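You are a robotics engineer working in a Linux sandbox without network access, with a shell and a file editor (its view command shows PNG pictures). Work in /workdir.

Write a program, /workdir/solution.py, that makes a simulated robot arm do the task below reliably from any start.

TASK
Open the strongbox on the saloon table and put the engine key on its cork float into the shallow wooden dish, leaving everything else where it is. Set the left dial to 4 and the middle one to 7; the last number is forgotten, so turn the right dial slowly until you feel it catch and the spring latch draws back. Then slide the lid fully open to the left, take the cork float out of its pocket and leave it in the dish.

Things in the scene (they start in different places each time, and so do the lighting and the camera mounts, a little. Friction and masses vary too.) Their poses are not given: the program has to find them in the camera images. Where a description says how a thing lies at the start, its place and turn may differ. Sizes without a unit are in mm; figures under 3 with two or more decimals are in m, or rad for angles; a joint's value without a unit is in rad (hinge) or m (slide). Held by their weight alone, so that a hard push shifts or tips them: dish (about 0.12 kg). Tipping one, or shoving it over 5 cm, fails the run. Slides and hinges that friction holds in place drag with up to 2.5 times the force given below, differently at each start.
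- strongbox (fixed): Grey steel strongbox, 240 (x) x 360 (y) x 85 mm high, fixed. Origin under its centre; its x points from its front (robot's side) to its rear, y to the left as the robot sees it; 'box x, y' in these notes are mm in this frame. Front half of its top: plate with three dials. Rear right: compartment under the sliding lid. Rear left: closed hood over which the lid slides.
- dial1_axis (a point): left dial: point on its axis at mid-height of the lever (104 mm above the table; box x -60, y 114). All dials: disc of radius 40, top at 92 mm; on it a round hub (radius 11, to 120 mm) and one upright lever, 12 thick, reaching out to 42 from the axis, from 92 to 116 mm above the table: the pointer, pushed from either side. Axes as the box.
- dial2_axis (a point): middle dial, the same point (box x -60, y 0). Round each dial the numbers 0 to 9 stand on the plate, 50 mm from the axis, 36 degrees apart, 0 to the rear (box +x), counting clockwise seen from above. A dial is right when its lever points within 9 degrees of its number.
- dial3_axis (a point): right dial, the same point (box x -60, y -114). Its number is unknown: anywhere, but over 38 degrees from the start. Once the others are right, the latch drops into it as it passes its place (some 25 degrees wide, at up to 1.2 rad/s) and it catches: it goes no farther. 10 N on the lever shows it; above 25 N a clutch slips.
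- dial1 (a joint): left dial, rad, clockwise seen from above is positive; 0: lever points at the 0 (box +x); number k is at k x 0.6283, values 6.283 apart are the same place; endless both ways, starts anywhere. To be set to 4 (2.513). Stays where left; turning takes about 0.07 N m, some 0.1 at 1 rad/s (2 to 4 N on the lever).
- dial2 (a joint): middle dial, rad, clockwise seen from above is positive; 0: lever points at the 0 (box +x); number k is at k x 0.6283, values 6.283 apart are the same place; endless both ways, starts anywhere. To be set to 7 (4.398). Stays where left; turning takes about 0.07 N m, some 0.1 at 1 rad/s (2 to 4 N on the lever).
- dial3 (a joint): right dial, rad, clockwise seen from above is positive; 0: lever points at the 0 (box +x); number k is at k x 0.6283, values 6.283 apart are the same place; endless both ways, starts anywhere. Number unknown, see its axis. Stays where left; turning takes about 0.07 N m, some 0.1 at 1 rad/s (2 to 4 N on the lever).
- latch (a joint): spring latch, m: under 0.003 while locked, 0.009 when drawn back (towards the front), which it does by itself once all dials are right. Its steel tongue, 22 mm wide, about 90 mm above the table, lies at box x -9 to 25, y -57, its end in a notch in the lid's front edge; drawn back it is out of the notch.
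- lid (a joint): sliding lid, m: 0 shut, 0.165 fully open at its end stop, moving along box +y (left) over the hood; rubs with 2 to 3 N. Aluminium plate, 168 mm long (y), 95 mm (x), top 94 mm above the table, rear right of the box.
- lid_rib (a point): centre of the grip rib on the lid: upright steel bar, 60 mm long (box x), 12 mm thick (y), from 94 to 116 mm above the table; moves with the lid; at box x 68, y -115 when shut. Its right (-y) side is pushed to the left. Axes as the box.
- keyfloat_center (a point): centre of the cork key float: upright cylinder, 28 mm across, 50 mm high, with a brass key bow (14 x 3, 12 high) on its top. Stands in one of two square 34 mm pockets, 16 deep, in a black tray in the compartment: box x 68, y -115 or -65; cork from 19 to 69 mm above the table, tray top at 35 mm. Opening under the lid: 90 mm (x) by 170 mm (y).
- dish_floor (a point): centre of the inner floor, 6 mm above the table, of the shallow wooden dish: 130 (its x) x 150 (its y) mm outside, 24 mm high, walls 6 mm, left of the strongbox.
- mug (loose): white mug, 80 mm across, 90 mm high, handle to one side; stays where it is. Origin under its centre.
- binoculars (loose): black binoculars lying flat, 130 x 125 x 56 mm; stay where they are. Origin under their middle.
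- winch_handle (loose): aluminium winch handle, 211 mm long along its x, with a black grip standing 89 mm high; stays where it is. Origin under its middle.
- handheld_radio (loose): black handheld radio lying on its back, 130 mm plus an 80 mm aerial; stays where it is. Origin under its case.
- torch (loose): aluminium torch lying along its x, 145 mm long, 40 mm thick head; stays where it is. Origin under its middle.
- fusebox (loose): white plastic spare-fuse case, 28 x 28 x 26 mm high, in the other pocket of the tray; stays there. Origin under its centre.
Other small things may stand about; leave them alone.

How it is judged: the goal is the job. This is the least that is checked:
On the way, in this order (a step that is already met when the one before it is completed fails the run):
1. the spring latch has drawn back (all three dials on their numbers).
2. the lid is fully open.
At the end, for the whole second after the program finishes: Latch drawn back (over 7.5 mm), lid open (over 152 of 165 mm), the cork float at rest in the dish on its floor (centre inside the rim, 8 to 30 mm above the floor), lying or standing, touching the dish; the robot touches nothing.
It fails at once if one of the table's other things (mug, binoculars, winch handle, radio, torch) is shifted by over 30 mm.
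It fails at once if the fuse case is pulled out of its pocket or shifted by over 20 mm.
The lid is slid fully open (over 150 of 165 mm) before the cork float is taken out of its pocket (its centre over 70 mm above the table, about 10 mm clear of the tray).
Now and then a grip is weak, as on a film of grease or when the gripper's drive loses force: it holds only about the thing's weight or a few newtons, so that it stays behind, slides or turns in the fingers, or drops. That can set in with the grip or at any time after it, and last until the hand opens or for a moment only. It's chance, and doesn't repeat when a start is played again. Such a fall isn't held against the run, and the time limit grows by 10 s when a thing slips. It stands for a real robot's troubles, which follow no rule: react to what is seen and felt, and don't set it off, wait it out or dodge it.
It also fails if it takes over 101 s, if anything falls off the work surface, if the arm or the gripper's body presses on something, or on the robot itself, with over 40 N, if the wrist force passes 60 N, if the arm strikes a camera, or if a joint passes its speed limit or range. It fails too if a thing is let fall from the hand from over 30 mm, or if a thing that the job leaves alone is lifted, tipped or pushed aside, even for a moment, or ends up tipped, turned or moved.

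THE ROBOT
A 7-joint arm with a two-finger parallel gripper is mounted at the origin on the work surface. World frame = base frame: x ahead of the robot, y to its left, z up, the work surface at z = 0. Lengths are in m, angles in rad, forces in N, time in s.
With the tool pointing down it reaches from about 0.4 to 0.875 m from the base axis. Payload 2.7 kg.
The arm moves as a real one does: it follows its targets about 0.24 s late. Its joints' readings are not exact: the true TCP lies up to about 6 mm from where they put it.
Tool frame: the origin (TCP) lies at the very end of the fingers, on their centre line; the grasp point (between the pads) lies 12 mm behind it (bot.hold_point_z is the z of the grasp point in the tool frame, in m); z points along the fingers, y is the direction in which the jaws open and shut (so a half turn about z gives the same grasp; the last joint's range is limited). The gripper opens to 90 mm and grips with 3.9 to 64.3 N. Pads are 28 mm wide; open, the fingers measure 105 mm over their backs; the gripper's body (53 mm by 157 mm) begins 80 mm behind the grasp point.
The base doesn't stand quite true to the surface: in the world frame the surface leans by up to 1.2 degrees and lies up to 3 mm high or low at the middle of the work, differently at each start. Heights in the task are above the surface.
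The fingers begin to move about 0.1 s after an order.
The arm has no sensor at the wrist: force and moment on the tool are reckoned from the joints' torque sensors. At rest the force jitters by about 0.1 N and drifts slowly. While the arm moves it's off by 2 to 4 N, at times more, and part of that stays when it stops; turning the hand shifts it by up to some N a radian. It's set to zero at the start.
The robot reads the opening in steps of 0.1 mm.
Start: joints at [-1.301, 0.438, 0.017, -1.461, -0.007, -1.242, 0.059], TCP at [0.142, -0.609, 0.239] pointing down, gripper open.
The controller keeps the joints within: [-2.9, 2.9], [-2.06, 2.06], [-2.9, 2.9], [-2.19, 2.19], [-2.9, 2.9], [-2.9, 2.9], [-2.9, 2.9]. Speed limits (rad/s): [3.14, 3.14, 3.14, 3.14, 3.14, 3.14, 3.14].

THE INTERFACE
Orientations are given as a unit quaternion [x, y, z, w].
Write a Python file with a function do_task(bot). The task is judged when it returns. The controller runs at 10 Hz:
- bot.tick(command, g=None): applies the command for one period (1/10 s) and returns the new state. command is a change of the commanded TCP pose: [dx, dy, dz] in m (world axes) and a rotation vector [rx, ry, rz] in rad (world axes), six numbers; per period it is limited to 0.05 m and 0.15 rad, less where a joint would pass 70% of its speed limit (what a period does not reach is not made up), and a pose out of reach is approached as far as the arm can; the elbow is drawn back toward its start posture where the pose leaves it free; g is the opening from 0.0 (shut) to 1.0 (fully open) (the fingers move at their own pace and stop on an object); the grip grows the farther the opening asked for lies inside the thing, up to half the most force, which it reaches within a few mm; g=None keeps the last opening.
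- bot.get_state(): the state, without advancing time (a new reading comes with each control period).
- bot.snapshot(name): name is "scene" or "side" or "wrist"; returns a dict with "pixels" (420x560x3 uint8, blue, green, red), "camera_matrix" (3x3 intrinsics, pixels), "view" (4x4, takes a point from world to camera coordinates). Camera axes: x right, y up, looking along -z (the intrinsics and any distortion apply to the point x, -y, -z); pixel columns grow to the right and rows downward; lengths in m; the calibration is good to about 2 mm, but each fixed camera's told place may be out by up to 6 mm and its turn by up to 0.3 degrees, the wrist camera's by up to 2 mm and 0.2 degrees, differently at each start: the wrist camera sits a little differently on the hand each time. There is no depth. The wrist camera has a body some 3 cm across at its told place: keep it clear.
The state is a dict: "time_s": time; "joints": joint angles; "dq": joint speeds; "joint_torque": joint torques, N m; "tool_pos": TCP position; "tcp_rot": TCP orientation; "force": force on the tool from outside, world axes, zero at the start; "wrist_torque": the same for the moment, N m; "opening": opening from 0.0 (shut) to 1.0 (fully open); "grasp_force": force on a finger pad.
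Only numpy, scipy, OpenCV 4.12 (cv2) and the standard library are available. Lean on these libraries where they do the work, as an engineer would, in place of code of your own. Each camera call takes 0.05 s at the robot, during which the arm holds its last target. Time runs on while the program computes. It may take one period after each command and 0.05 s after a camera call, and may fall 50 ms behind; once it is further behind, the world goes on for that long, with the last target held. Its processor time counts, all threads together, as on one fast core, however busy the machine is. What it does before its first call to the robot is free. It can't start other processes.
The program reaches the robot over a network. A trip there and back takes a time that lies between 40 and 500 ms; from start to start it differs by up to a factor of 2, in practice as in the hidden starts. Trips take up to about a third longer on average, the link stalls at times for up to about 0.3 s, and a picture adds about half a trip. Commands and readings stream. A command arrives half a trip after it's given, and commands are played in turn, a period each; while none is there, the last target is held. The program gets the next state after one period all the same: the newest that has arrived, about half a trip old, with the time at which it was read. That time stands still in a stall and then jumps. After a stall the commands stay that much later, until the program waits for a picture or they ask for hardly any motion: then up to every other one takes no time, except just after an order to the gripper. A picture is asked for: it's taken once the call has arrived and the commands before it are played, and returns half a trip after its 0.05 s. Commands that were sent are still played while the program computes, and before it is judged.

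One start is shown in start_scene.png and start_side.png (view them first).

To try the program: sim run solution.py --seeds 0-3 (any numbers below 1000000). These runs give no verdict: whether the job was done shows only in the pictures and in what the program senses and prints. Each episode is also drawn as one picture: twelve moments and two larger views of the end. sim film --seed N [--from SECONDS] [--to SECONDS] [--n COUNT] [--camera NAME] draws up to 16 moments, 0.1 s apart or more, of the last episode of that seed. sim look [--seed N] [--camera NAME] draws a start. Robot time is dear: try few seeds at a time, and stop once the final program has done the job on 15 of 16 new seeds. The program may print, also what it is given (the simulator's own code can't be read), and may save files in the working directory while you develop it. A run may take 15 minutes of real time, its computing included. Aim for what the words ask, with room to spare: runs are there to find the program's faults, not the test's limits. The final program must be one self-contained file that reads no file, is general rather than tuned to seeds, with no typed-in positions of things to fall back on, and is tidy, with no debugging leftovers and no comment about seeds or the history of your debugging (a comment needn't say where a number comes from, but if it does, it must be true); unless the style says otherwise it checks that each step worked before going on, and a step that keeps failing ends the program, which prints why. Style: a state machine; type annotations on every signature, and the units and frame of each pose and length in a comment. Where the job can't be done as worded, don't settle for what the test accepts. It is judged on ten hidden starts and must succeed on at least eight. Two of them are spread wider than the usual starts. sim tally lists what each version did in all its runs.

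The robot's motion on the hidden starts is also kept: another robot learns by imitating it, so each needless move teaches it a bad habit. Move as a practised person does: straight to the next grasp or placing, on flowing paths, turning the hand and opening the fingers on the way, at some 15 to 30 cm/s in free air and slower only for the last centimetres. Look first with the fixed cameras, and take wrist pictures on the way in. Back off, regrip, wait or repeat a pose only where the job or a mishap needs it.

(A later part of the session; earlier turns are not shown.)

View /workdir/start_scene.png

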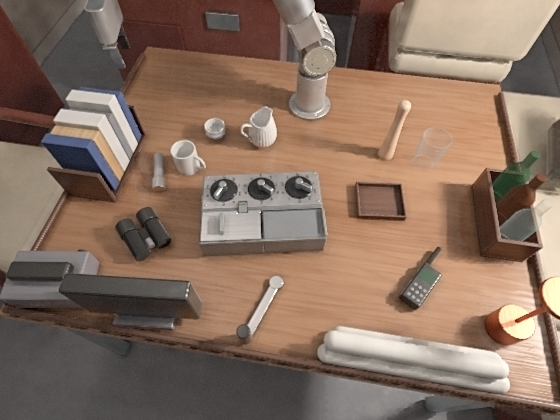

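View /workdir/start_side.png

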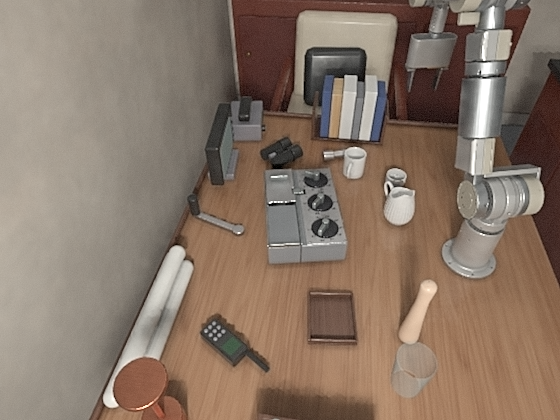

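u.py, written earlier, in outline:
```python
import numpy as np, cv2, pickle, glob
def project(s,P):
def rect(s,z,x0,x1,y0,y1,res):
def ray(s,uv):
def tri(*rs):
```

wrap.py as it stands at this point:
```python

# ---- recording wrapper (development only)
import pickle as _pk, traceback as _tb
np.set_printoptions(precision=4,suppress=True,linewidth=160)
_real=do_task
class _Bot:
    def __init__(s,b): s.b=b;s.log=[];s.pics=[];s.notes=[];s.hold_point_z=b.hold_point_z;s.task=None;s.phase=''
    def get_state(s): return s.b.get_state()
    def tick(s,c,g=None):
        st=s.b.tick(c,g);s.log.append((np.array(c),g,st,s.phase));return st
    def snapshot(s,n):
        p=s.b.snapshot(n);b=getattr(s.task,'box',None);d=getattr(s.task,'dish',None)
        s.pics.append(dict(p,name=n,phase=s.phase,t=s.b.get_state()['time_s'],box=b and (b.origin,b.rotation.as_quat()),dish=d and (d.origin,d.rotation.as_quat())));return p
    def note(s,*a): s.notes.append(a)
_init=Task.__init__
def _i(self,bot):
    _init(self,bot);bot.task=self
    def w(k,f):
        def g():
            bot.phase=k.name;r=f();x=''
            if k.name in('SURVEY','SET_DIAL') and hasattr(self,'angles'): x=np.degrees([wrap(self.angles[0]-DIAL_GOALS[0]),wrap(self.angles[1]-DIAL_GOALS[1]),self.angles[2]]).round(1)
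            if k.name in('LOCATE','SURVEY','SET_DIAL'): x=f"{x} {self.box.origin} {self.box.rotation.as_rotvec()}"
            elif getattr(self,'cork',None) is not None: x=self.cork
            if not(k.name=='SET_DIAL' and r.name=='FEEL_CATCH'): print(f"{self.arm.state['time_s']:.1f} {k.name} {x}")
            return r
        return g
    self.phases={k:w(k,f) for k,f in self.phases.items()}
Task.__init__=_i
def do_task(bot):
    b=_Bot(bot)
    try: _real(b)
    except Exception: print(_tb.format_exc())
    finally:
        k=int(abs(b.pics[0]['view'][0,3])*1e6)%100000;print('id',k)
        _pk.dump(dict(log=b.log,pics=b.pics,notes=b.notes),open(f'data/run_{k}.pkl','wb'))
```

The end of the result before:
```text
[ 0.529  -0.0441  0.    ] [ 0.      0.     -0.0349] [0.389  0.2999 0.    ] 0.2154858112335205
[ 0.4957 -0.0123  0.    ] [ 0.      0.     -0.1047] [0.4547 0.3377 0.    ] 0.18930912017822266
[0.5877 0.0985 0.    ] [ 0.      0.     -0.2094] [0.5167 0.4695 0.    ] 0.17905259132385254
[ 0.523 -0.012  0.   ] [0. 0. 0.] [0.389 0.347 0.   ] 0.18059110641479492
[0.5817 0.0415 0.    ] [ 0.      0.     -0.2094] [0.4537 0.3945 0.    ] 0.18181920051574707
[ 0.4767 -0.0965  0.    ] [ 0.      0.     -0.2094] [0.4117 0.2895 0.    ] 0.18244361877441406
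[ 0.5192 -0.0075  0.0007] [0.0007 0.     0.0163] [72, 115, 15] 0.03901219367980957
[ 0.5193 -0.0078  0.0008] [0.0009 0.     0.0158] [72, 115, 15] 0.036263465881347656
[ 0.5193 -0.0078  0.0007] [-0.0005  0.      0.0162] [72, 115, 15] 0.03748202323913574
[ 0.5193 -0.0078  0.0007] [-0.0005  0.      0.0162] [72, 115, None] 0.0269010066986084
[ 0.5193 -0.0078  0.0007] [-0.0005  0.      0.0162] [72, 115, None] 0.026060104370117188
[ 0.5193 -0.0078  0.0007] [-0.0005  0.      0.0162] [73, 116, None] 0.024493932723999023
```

```bash
cd /workdir; cat solution.py wrap.py > dev.py; sim run dev.py --seeds 0-2
```

```text
seed 0: ran (35.85 s, 0.17 s of it while the program computed)
  peaks (forces smoothed over 0.04 s; joint_speed as a share of its limit): {'wrist_N': 36.51, 'joint_speed': 0.16}
  printed:
    0.0 LOCATE  [0.5877 0.0985 0.    ] [ 0.      0.     -0.2094]
    4.1 SURVEY [ -48. -164.   17.] [0.5884 0.0991 0.0028] [ 0.0088 -0.0009 -0.1809]
    8.1 SET_DIAL [  -4. -164.   17.] [0.5897 0.0985 0.0028] [ 0.0088 -0.0009 -0.1809]
    14.2 SET_DIAL [-4. -1. 17.] [0.5878 0.099  0.0028] [ 0.0088 -0.0009 -0.1809]
    27.8 FEEL_CATCH 
    33.9 OPEN_LID 
    Done: the strongbox is open and the float is in the dish.
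    id 99782
seed 1: ran (30.82 s, 0.16 s of it while the program computed)
  peaks (forces smoothed over 0.04 s; joint_speed as a share of its limit): {'wrist_N': 26.89, 'joint_speed': 0.17}
  printed:
    0.0 LOCATE  [ 0.523 -0.012  0.   ] [0. 0. 0.]
    3.6 SURVEY [ -72. -137.   15.] [ 0.5194 -0.0077  0.0008] [0.0007 0.     0.0156]
    8.2 SET_DIAL [   1. -137.   15.] [ 0.5206 -0.0082  0.0008] [0.0007 0.     0.0156]
    14.3 SET_DIAL [ 1.  3. 15.] [ 0.5193 -0.0073  0.0008] [0.0007 0.     0.0156]
    23.1 FEEL_CATCH 
    28.8 OPEN_LID 
    Done: the strongbox is open and the float is in the dish.
    id 60851
seed 2: ran (30.32 s, 0.17 s of it while the program computed)
  peaks (forces smoothed over 0.04 s; joint_speed as a share of its limit): {'wrist_N': 25.96, 'joint_speed': 0.16}
  printed:
    0.0 LOCATE  [ 0.4767 -0.0965  0.    ] [ 0.      0.     -0.2094]
    3.6 SURVEY [-152.  -78.   29.] [ 0.4688 -0.102  -0.0034] [ 0.0139 -0.0015 -0.1952]
    9.4 SET_DIAL [ -1. -78.  29.] [ 0.4694 -0.1034 -0.0034] [ 0.0139 -0.0015 -0.1952]
    14.3 SET_DIAL [-1.  0. 29.] [ 0.4679 -0.1024 -0.0034] [ 0.0139 -0.0015 -0.1952]
    22.0 FEEL_CATCH 
    27.9 OPEN_LID 
    Done: the strongbox is open and the float is in the dish.
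    id 21253
seed 0 drawn, picture: /workdir/pics/film_10_0.png
seed 1 drawn, picture: /workdir/pics/film_10_1.png
seed 2 drawn, picture: /workdir/pics/film_10_2.png
3 run
```

```bash
cd /workdir; cat > pl.py <<'E'
from u import *
import sys
def plot(series,w=900,h=260,lo=-5,hi=30):
    im=np.full((h,w,3),255,np.uint8);Y=lambda v:h-(np.asarray(v)-lo)/(hi-lo)*h
    for v in range(lo,hi,5): cv2.line(im,(0,int(Y(v))),(w,int(Y(v))),(200,200,200));cv2.putText(im,str(v),(0,int(Y(v))),0,.35,(0,0,0))
    for s,c in zip(series,[(0,0,255),(255,0,0),(0,150,0)]): cv2.polylines(im,[np.int32(np.c_[20+np.arange(len(s))*5,Y(s)])],False,c)
    return im
if __name__=='__main__':
  rows=[]
  for k in sys.argv[1:]:
    d=pickle.load(open(f'data/run_{k}.pkl','rb'))
    n=np.array([x[1:] for x in d['notes'] if x[0]=='feel'])
    w=[p['pixels'][:300] for p in d['pics'] if p['name']=='wrist']
    rows.append(np.hstack([plot([n[:,1],n[:,2]*1e3],700,300),w[-2],w[-1]]))
    L=d['log'];i=[j for j,l in enumerate(L) if l[3]=='FEEL_CATCH'][-1]
    C=np.cumsum([l[0][:3] for l in L],0)+[0.1417,-0.6083,0.2376]
    for j in list(range(i-6,i+7))+list(range(len(L)-17,len(L))): print(j,L[j][3],round(L[j][2]['time_s'],2),C[j],L[j][2]['tool_pos'],L[j][2]['force'].round(1))
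  cv2.imwrite('m.png',np.vstack(rows))
E
python3 pl.py 99782 60851 21253
```

View /workdir/m.png

```text
260 FEEL_CATCH 27.24 [0.5044 0.0375 0.1051] [0.4985 0.0352 0.1057] [-7.7 -1.6 -1.3]
261 FEEL_CATCH 27.34 [0.5061 0.0378 0.1051] [0.4987 0.0352 0.1057] [-9.2 -2.8 -1.4]
262 FEEL_CATCH 27.44 [0.5078 0.0381 0.1051] [0.4989 0.0353 0.1057] [-11.4  -3.6   2.1]
263 FEEL_CATCH 27.54 [0.5096 0.0383 0.1051] [0.499  0.0353 0.1057] [-15.2  -3.5   5.7]
264 FEEL_CATCH 27.64 [0.5114 0.0383 0.1051] [0.4992 0.0353 0.1057] [-19.4  -3.6   7.4]
265 FEEL_CATCH 27.74 [0.5132 0.0383 0.1051] [0.4994 0.0353 0.1056] [-22.9  -5.   10.5]
266 FEEL_CATCH 27.84 [0.5028 0.0467 0.1052] [0.4996 0.0353 0.1056] [-27.3  -4.7  14.6]
267 OPEN_LID 28.28 [0.5028 0.0467 0.1077] [0.5008 0.0396 0.1049] [-18.7  -6.9   1.9]
268 OPEN_LID 28.38 [0.5027 0.0466 0.1151] [0.5016 0.0426 0.1043] [-12.7  -6.   -0.3]
269 OPEN_LID 28.48 [0.5027 0.0465 0.127 ] [0.5019 0.0444 0.1043] [-10.4  -4.6  -2.1]
270 OPEN_LID 28.58 [0.5036 0.0458 0.1363] [0.5024 0.0458 0.1059] [-9.8 -1.7 -7.9]
271 OPEN_LID 28.68 [0.5072 0.043  0.141 ] [0.5022 0.0466 0.1116] [-6.5  0.4 -1.6]
272 OPEN_LID 28.78 [0.5146 0.0375 0.1421] [0.5035 0.0474 0.1224] [-6.1 -0.9 -0.9]
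307 OPEN_LID 32.28 [0.6613 0.1227 0.1081] [0.6587 0.1041 0.1078] [-4.1 -5.6  3.3]
308 OPEN_LID 32.38 [0.6616 0.1246 0.1081] [0.6597 0.1095 0.1078] [-2.4 -5.7  3.3]
309 OPEN_LID 32.48 [0.6619 0.1262 0.1081] [0.6604 0.1129 0.1078] [-5.4 -7.7  1.6]
310 OPEN_LID 32.58 [0.6619 0.1262 0.1081] [0.6608 0.1153 0.1079] [-3.1 -8.5  2.1]
311 OPEN_LID 32.68 [0.6619 0.1262 0.1081] [0.6613 0.1174 0.1079] [-4.2 -7.5  3.9]
312 OPEN_LID 32.78 [0.6619 0.1262 0.1081] [0.6616 0.1193 0.1079] [-5.6 -7.1  4.3]
313 OPEN_LID 32.88 [0.6619 0.1262 0.1081] [0.6619 0.1208 0.1079] [-6.3 -6.1  3.6]
314 OPEN_LID 32.98 [0.6615 0.1241 0.1086] [0.662  0.1215 0.1079] [-5.7 -7.2  4.3]
315 OPEN_LID 33.08 [0.6602 0.1178 0.1105] [0.662  0.1215 0.1079] [-5.5 -7.3  4.3]
316 OPEN_LID 33.18 [0.6574 0.108  0.1149] [0.662  0.1215 0.1079] [-5.5 -7.   4.3]
317 OPEN_LID 33.28 [0.6534 0.0943 0.1213] [0.662  0.1215 0.1079] [-4.7 -6.3  3.4]
318 OPEN_LID 33.38 [0.6482 0.0769 0.1295] [0.6609 0.1204 0.1077] [-6.   0.5 -0.2]
319 OPEN_LID 33.48 [0.643  0.0594 0.1376] [0.6578 0.1133 0.1106] [-6.6  0.4 -1.6]
320 OPEN_LID 33.58 [0.639  0.0458 0.144 ] [0.654  0.102  0.1174] [-6.2 -1.2 -2. ]
321 OPEN_LID 33.68 [0.6361 0.0361 0.1486] [0.6499 0.0873 0.1262] [-5.2 -1.5  0.1]
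322 OPEN_LID 33.78 [0.6346 0.0309 0.151 ] [0.6457 0.0689 0.135 ] [-6.3 -1.8 -0.1]
323 OPEN_LID 33.88 [0.6338 0.0282 0.1522] [0.6417 0.0529 0.1421] [-6.4 -2.7 -1.4]
212 FEEL_CATCH 22.51 [ 0.4312 -0.1455  0.1037] [ 0.4342 -0.1516  0.1044] [0.5 0.5 0.1]
213 FEEL_CATCH 22.61 [ 0.4304 -0.1437  0.1037] [ 0.4332 -0.1498  0.1044] [-0.8  2.6 -1.3]
214 FEEL_CATCH 22.71 [ 0.4297 -0.1418  0.1037] [ 0.4323 -0.148   0.1045] [ 1.9  2.4 -2.9]
215 FEEL_CATCH 22.81 [ 0.4291 -0.1399  0.1037] [ 0.432  -0.1475  0.1046] [ 4.4 -2.1 -5.4]
216 FEEL_CATCH 22.91 [ 0.4286 -0.138   0.1037] [ 0.4319 -0.1471  0.1047] [ 6.3 -5.1 -7.9]
217 FEEL_CATCH 23.01 [ 0.4282 -0.1365  0.1037] [ 0.4317 -0.1467  0.1048] [  5.9  -8.1 -10.2]
218 FEEL_CATCH 23.11 [ 0.4282 -0.1501  0.1037] [ 0.4316 -0.1464  0.1049] [  7.3 -11.7 -12.5]
219 OPEN_LID 23.43 [ 0.4282 -0.1501  0.1062] [ 0.4306 -0.1473  0.1049] [6.3 2.3 0.4]
220 OPEN_LID 23.52 [ 0.4282 -0.1501  0.1137] [ 0.4288 -0.1475  0.1048] [ 3.7  4.6 -0.5]
221 OPEN_LID 23.62 [ 0.4282 -0.1501  0.1257] [ 0.4269 -0.1479  0.1048] [ 2.9  3.7 -0.6]
222 OPEN_LID 23.73 [ 0.4293 -0.1501  0.1349] [ 0.426  -0.1483  0.1065] [ 0.8  4.6 -1.3]
223 OPEN_LID 23.82 [ 0.434  -0.1499  0.1396] [ 0.4267 -0.1487  0.1128] [ 4.3  3.1 -0.2]
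224 OPEN_LID 23.93 [ 0.4434 -0.1495  0.1407] [ 0.4283 -0.1486  0.1221] [ 2.4  5.2 -0.8]
257 OPEN_LID 27.23 [0.5868 0.0272 0.1058] [0.5868 0.0092 0.1066] [ 1.2  2.1 -4.8]
258 OPEN_LID 27.32 [0.5868 0.0291 0.1058] [0.5868 0.0169 0.1066] [ 1.8  1.2 -2.2]
259 OPEN_LID 27.43 [0.5868 0.0311 0.1058] [0.5868 0.0219 0.1067] [ 2.3  2.2 -2.9]
260 OPEN_LID 27.52 [0.5867 0.0331 0.1058] [0.5867 0.0251 0.1067] [ 0.4  1.2 -3.4]
261 OPEN_LID 27.62 [0.5867 0.0347 0.1058] [0.5867 0.0275 0.1067] [ 2.6  1.3 -3.6]
262 OPEN_LID 27.73 [0.5867 0.0347 0.1058] [0.5867 0.0276 0.1067] [ 2.5 -7.  -6. ]
263 OPEN_LID 27.82 [0.5867 0.0347 0.1058] [0.5867 0.0277 0.1068] [  2.  -11.1  -8. ]
264 OPEN_LID 27.93 [0.5868 0.0325 0.1064] [0.5867 0.0277 0.1068] [  3.2 -12.9  -8.7]
265 OPEN_LID 28.02 [0.5867 0.0261 0.1082] [0.5867 0.0277 0.1068] [  3.4 -14.3  -8.9]
266 OPEN_LID 28.12 [0.5859 0.016  0.1128] [0.5867 0.0277 0.1068] [  3.5 -14.4  -9. ]
267 OPEN_LID 28.23 [0.5846 0.0019 0.1193] [0.5867 0.0277 0.1068] [  4.8 -14.8 -10.6]
268 OPEN_LID 28.32 [ 0.5829 -0.0162  0.1276] [0.5869 0.0275 0.1077] [ 2.9  1.2 -4.3]
269 OPEN_LID 28.43 [ 0.5813 -0.0343  0.1359] [0.5856 0.0236 0.1116] [0.9 5.5 0.4]
270 OPEN_LID 28.52 [ 0.58   -0.0484  0.1424] [0.5837 0.0123 0.1173] [-0.1  7.  -1.8]
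271 OPEN_LID 28.62 [ 0.579  -0.0584  0.147 ] [ 0.5833 -0.0061  0.1253] [0.5 5.  0.1]
272 OPEN_LID 28.73 [ 0.5786 -0.0638  0.1495] [ 0.5824 -0.0254  0.1335] [ 2.2  5.5 -0.4]
273 OPEN_LID 28.82 [ 0.5783 -0.0665  0.1508] [ 0.5811 -0.0413  0.1402] [-0.3  6.4 -1.1]
195 FEEL_CATCH 21.38 [ 0.3585 -0.2332  0.0975] [ 0.3635 -0.2407  0.0984] [ 2.1 -0.9 -1.2]
196 FEEL_CATCH 21.48 [ 0.3573 -0.2316  0.0975] [ 0.3619 -0.2396  0.0984] [ 1.4 -1.6  0.9]
197 FEEL_CATCH 21.57 [ 0.3563 -0.23    0.0975] [ 0.3606 -0.238   0.0984] [ 0.  -2.6 -0.3]
198 FEEL_CATCH 21.68 [ 0.3553 -0.2282  0.0975] [ 0.3599 -0.237   0.0985] [ 2.3 -5.  -0.2]
199 FEEL_CATCH 21.77 [ 0.3545 -0.2264  0.0976] [ 0.3596 -0.2365  0.0987] [ 2.9 -9.  -4.2]
200 FEEL_CATCH 21.88 [ 0.3537 -0.2246  0.0976] [ 0.3595 -0.2362  0.0988] [  5.  -13.6  -7.7]
201 FEEL_CATCH 21.98 [ 0.3551 -0.2401  0.0974] [ 0.3593 -0.2359  0.0989] [  6.9 -17.4 -10.5]
202 OPEN_LID 22.42 [ 0.3551 -0.2402  0.0998] [ 0.3542 -0.2363  0.0996] [-0.2 -2.7 -1. ]
203 OPEN_LID 22.52 [ 0.3551 -0.2403  0.107 ] [ 0.3539 -0.237   0.0995] [-0.9 -0.9 -2.3]
204 OPEN_LID 22.62 [ 0.355  -0.2404  0.1188] [ 0.3547 -0.2385  0.0993] [-0.8 -1.1 -2. ]
205 OPEN_LID 22.72 [ 0.356  -0.2406  0.1282] [ 0.3548 -0.2394  0.0996] [ 0.2 -0.5  0.6]
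206 OPEN_LID 22.82 [ 0.3603 -0.241   0.133 ] [ 0.3543 -0.2395  0.1008] [-0.1  1.4 -0. ]
207 OPEN_LID 22.92 [ 0.369  -0.2417  0.1344] [ 0.354  -0.2394  0.106 ] [0.1 0.9 0.4]
241 OPEN_LID 26.32 [ 0.5412 -0.0823  0.1021] [ 0.5382 -0.1022  0.1004] [-1.  -5.6  2.2]
242 OPEN_LID 26.42 [ 0.5416 -0.0803  0.1021] [ 0.5397 -0.0947  0.1005] [ 3.1 -4.8  1.5]
243 OPEN_LID 26.52 [ 0.542  -0.0784  0.1021] [ 0.5407 -0.0898  0.1006] [ 2.4 -6.6  0.3]
244 OPEN_LID 26.62 [ 0.5423 -0.0769  0.1021] [ 0.5413 -0.0867  0.1006] [ 1.2 -8.2  2.8]
245 OPEN_LID 26.72 [ 0.5423 -0.0769  0.1021] [ 0.5418 -0.0841  0.1006] [ 2.4 -7.9  2.1]
246 OPEN_LID 26.82 [ 0.5423 -0.0769  0.1021] [ 0.5421 -0.0818  0.1006] [ 2.4 -5.3  4. ]
247 OPEN_LID 26.92 [ 0.5423 -0.0769  0.1021] [ 0.5422 -0.0815  0.1007] [  0.7 -13.2   1.7]
248 OPEN_LID 27.02 [ 0.5419 -0.079   0.1026] [ 0.5422 -0.0815  0.1007] [ -0.  -16.6  -0.4]
249 OPEN_LID 27.12 [ 0.5405 -0.0853  0.1044] [ 0.5422 -0.0814  0.1007] [ -0.7 -18.4  -0.9]
250 OPEN_LID 27.22 [ 0.5375 -0.0951  0.1088] [ 0.5423 -0.0814  0.1007] [ -0.4 -19.   -1.4]
251 OPEN_LID 27.32 [ 0.5333 -0.1086  0.1151] [ 0.5423 -0.0814  0.1007] [ -0.5 -19.2  -1.2]
252 OPEN_LID 27.42 [ 0.5279 -0.1261  0.1232] [ 0.5423 -0.0815  0.1007] [  0.8 -17.   -1.1]
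253 OPEN_LID 27.52 [ 0.5224 -0.1435  0.1313] [ 0.5414 -0.0817  0.1017] [ 0.2  2.  -0.1]
254 OPEN_LID 27.62 [ 0.5182 -0.1571  0.1376] [ 0.5379 -0.0875  0.1056] [-0.2  2.3 -1.3]
255 OPEN_LID 27.72 [ 0.5152 -0.1668  0.1421] [ 0.532  -0.1017  0.1118] [-1.   1.4 -0.4]
256 OPEN_LID 27.82 [ 0.5136 -0.172   0.1445] [ 0.5272 -0.1202  0.1202] [ 0.4 -1.  -0.5]
257 OPEN_LID 27.92 [ 0.5128 -0.1746  0.1457] [ 0.5228 -0.1366  0.1279] [-0.4  0.3 -1.8]
```

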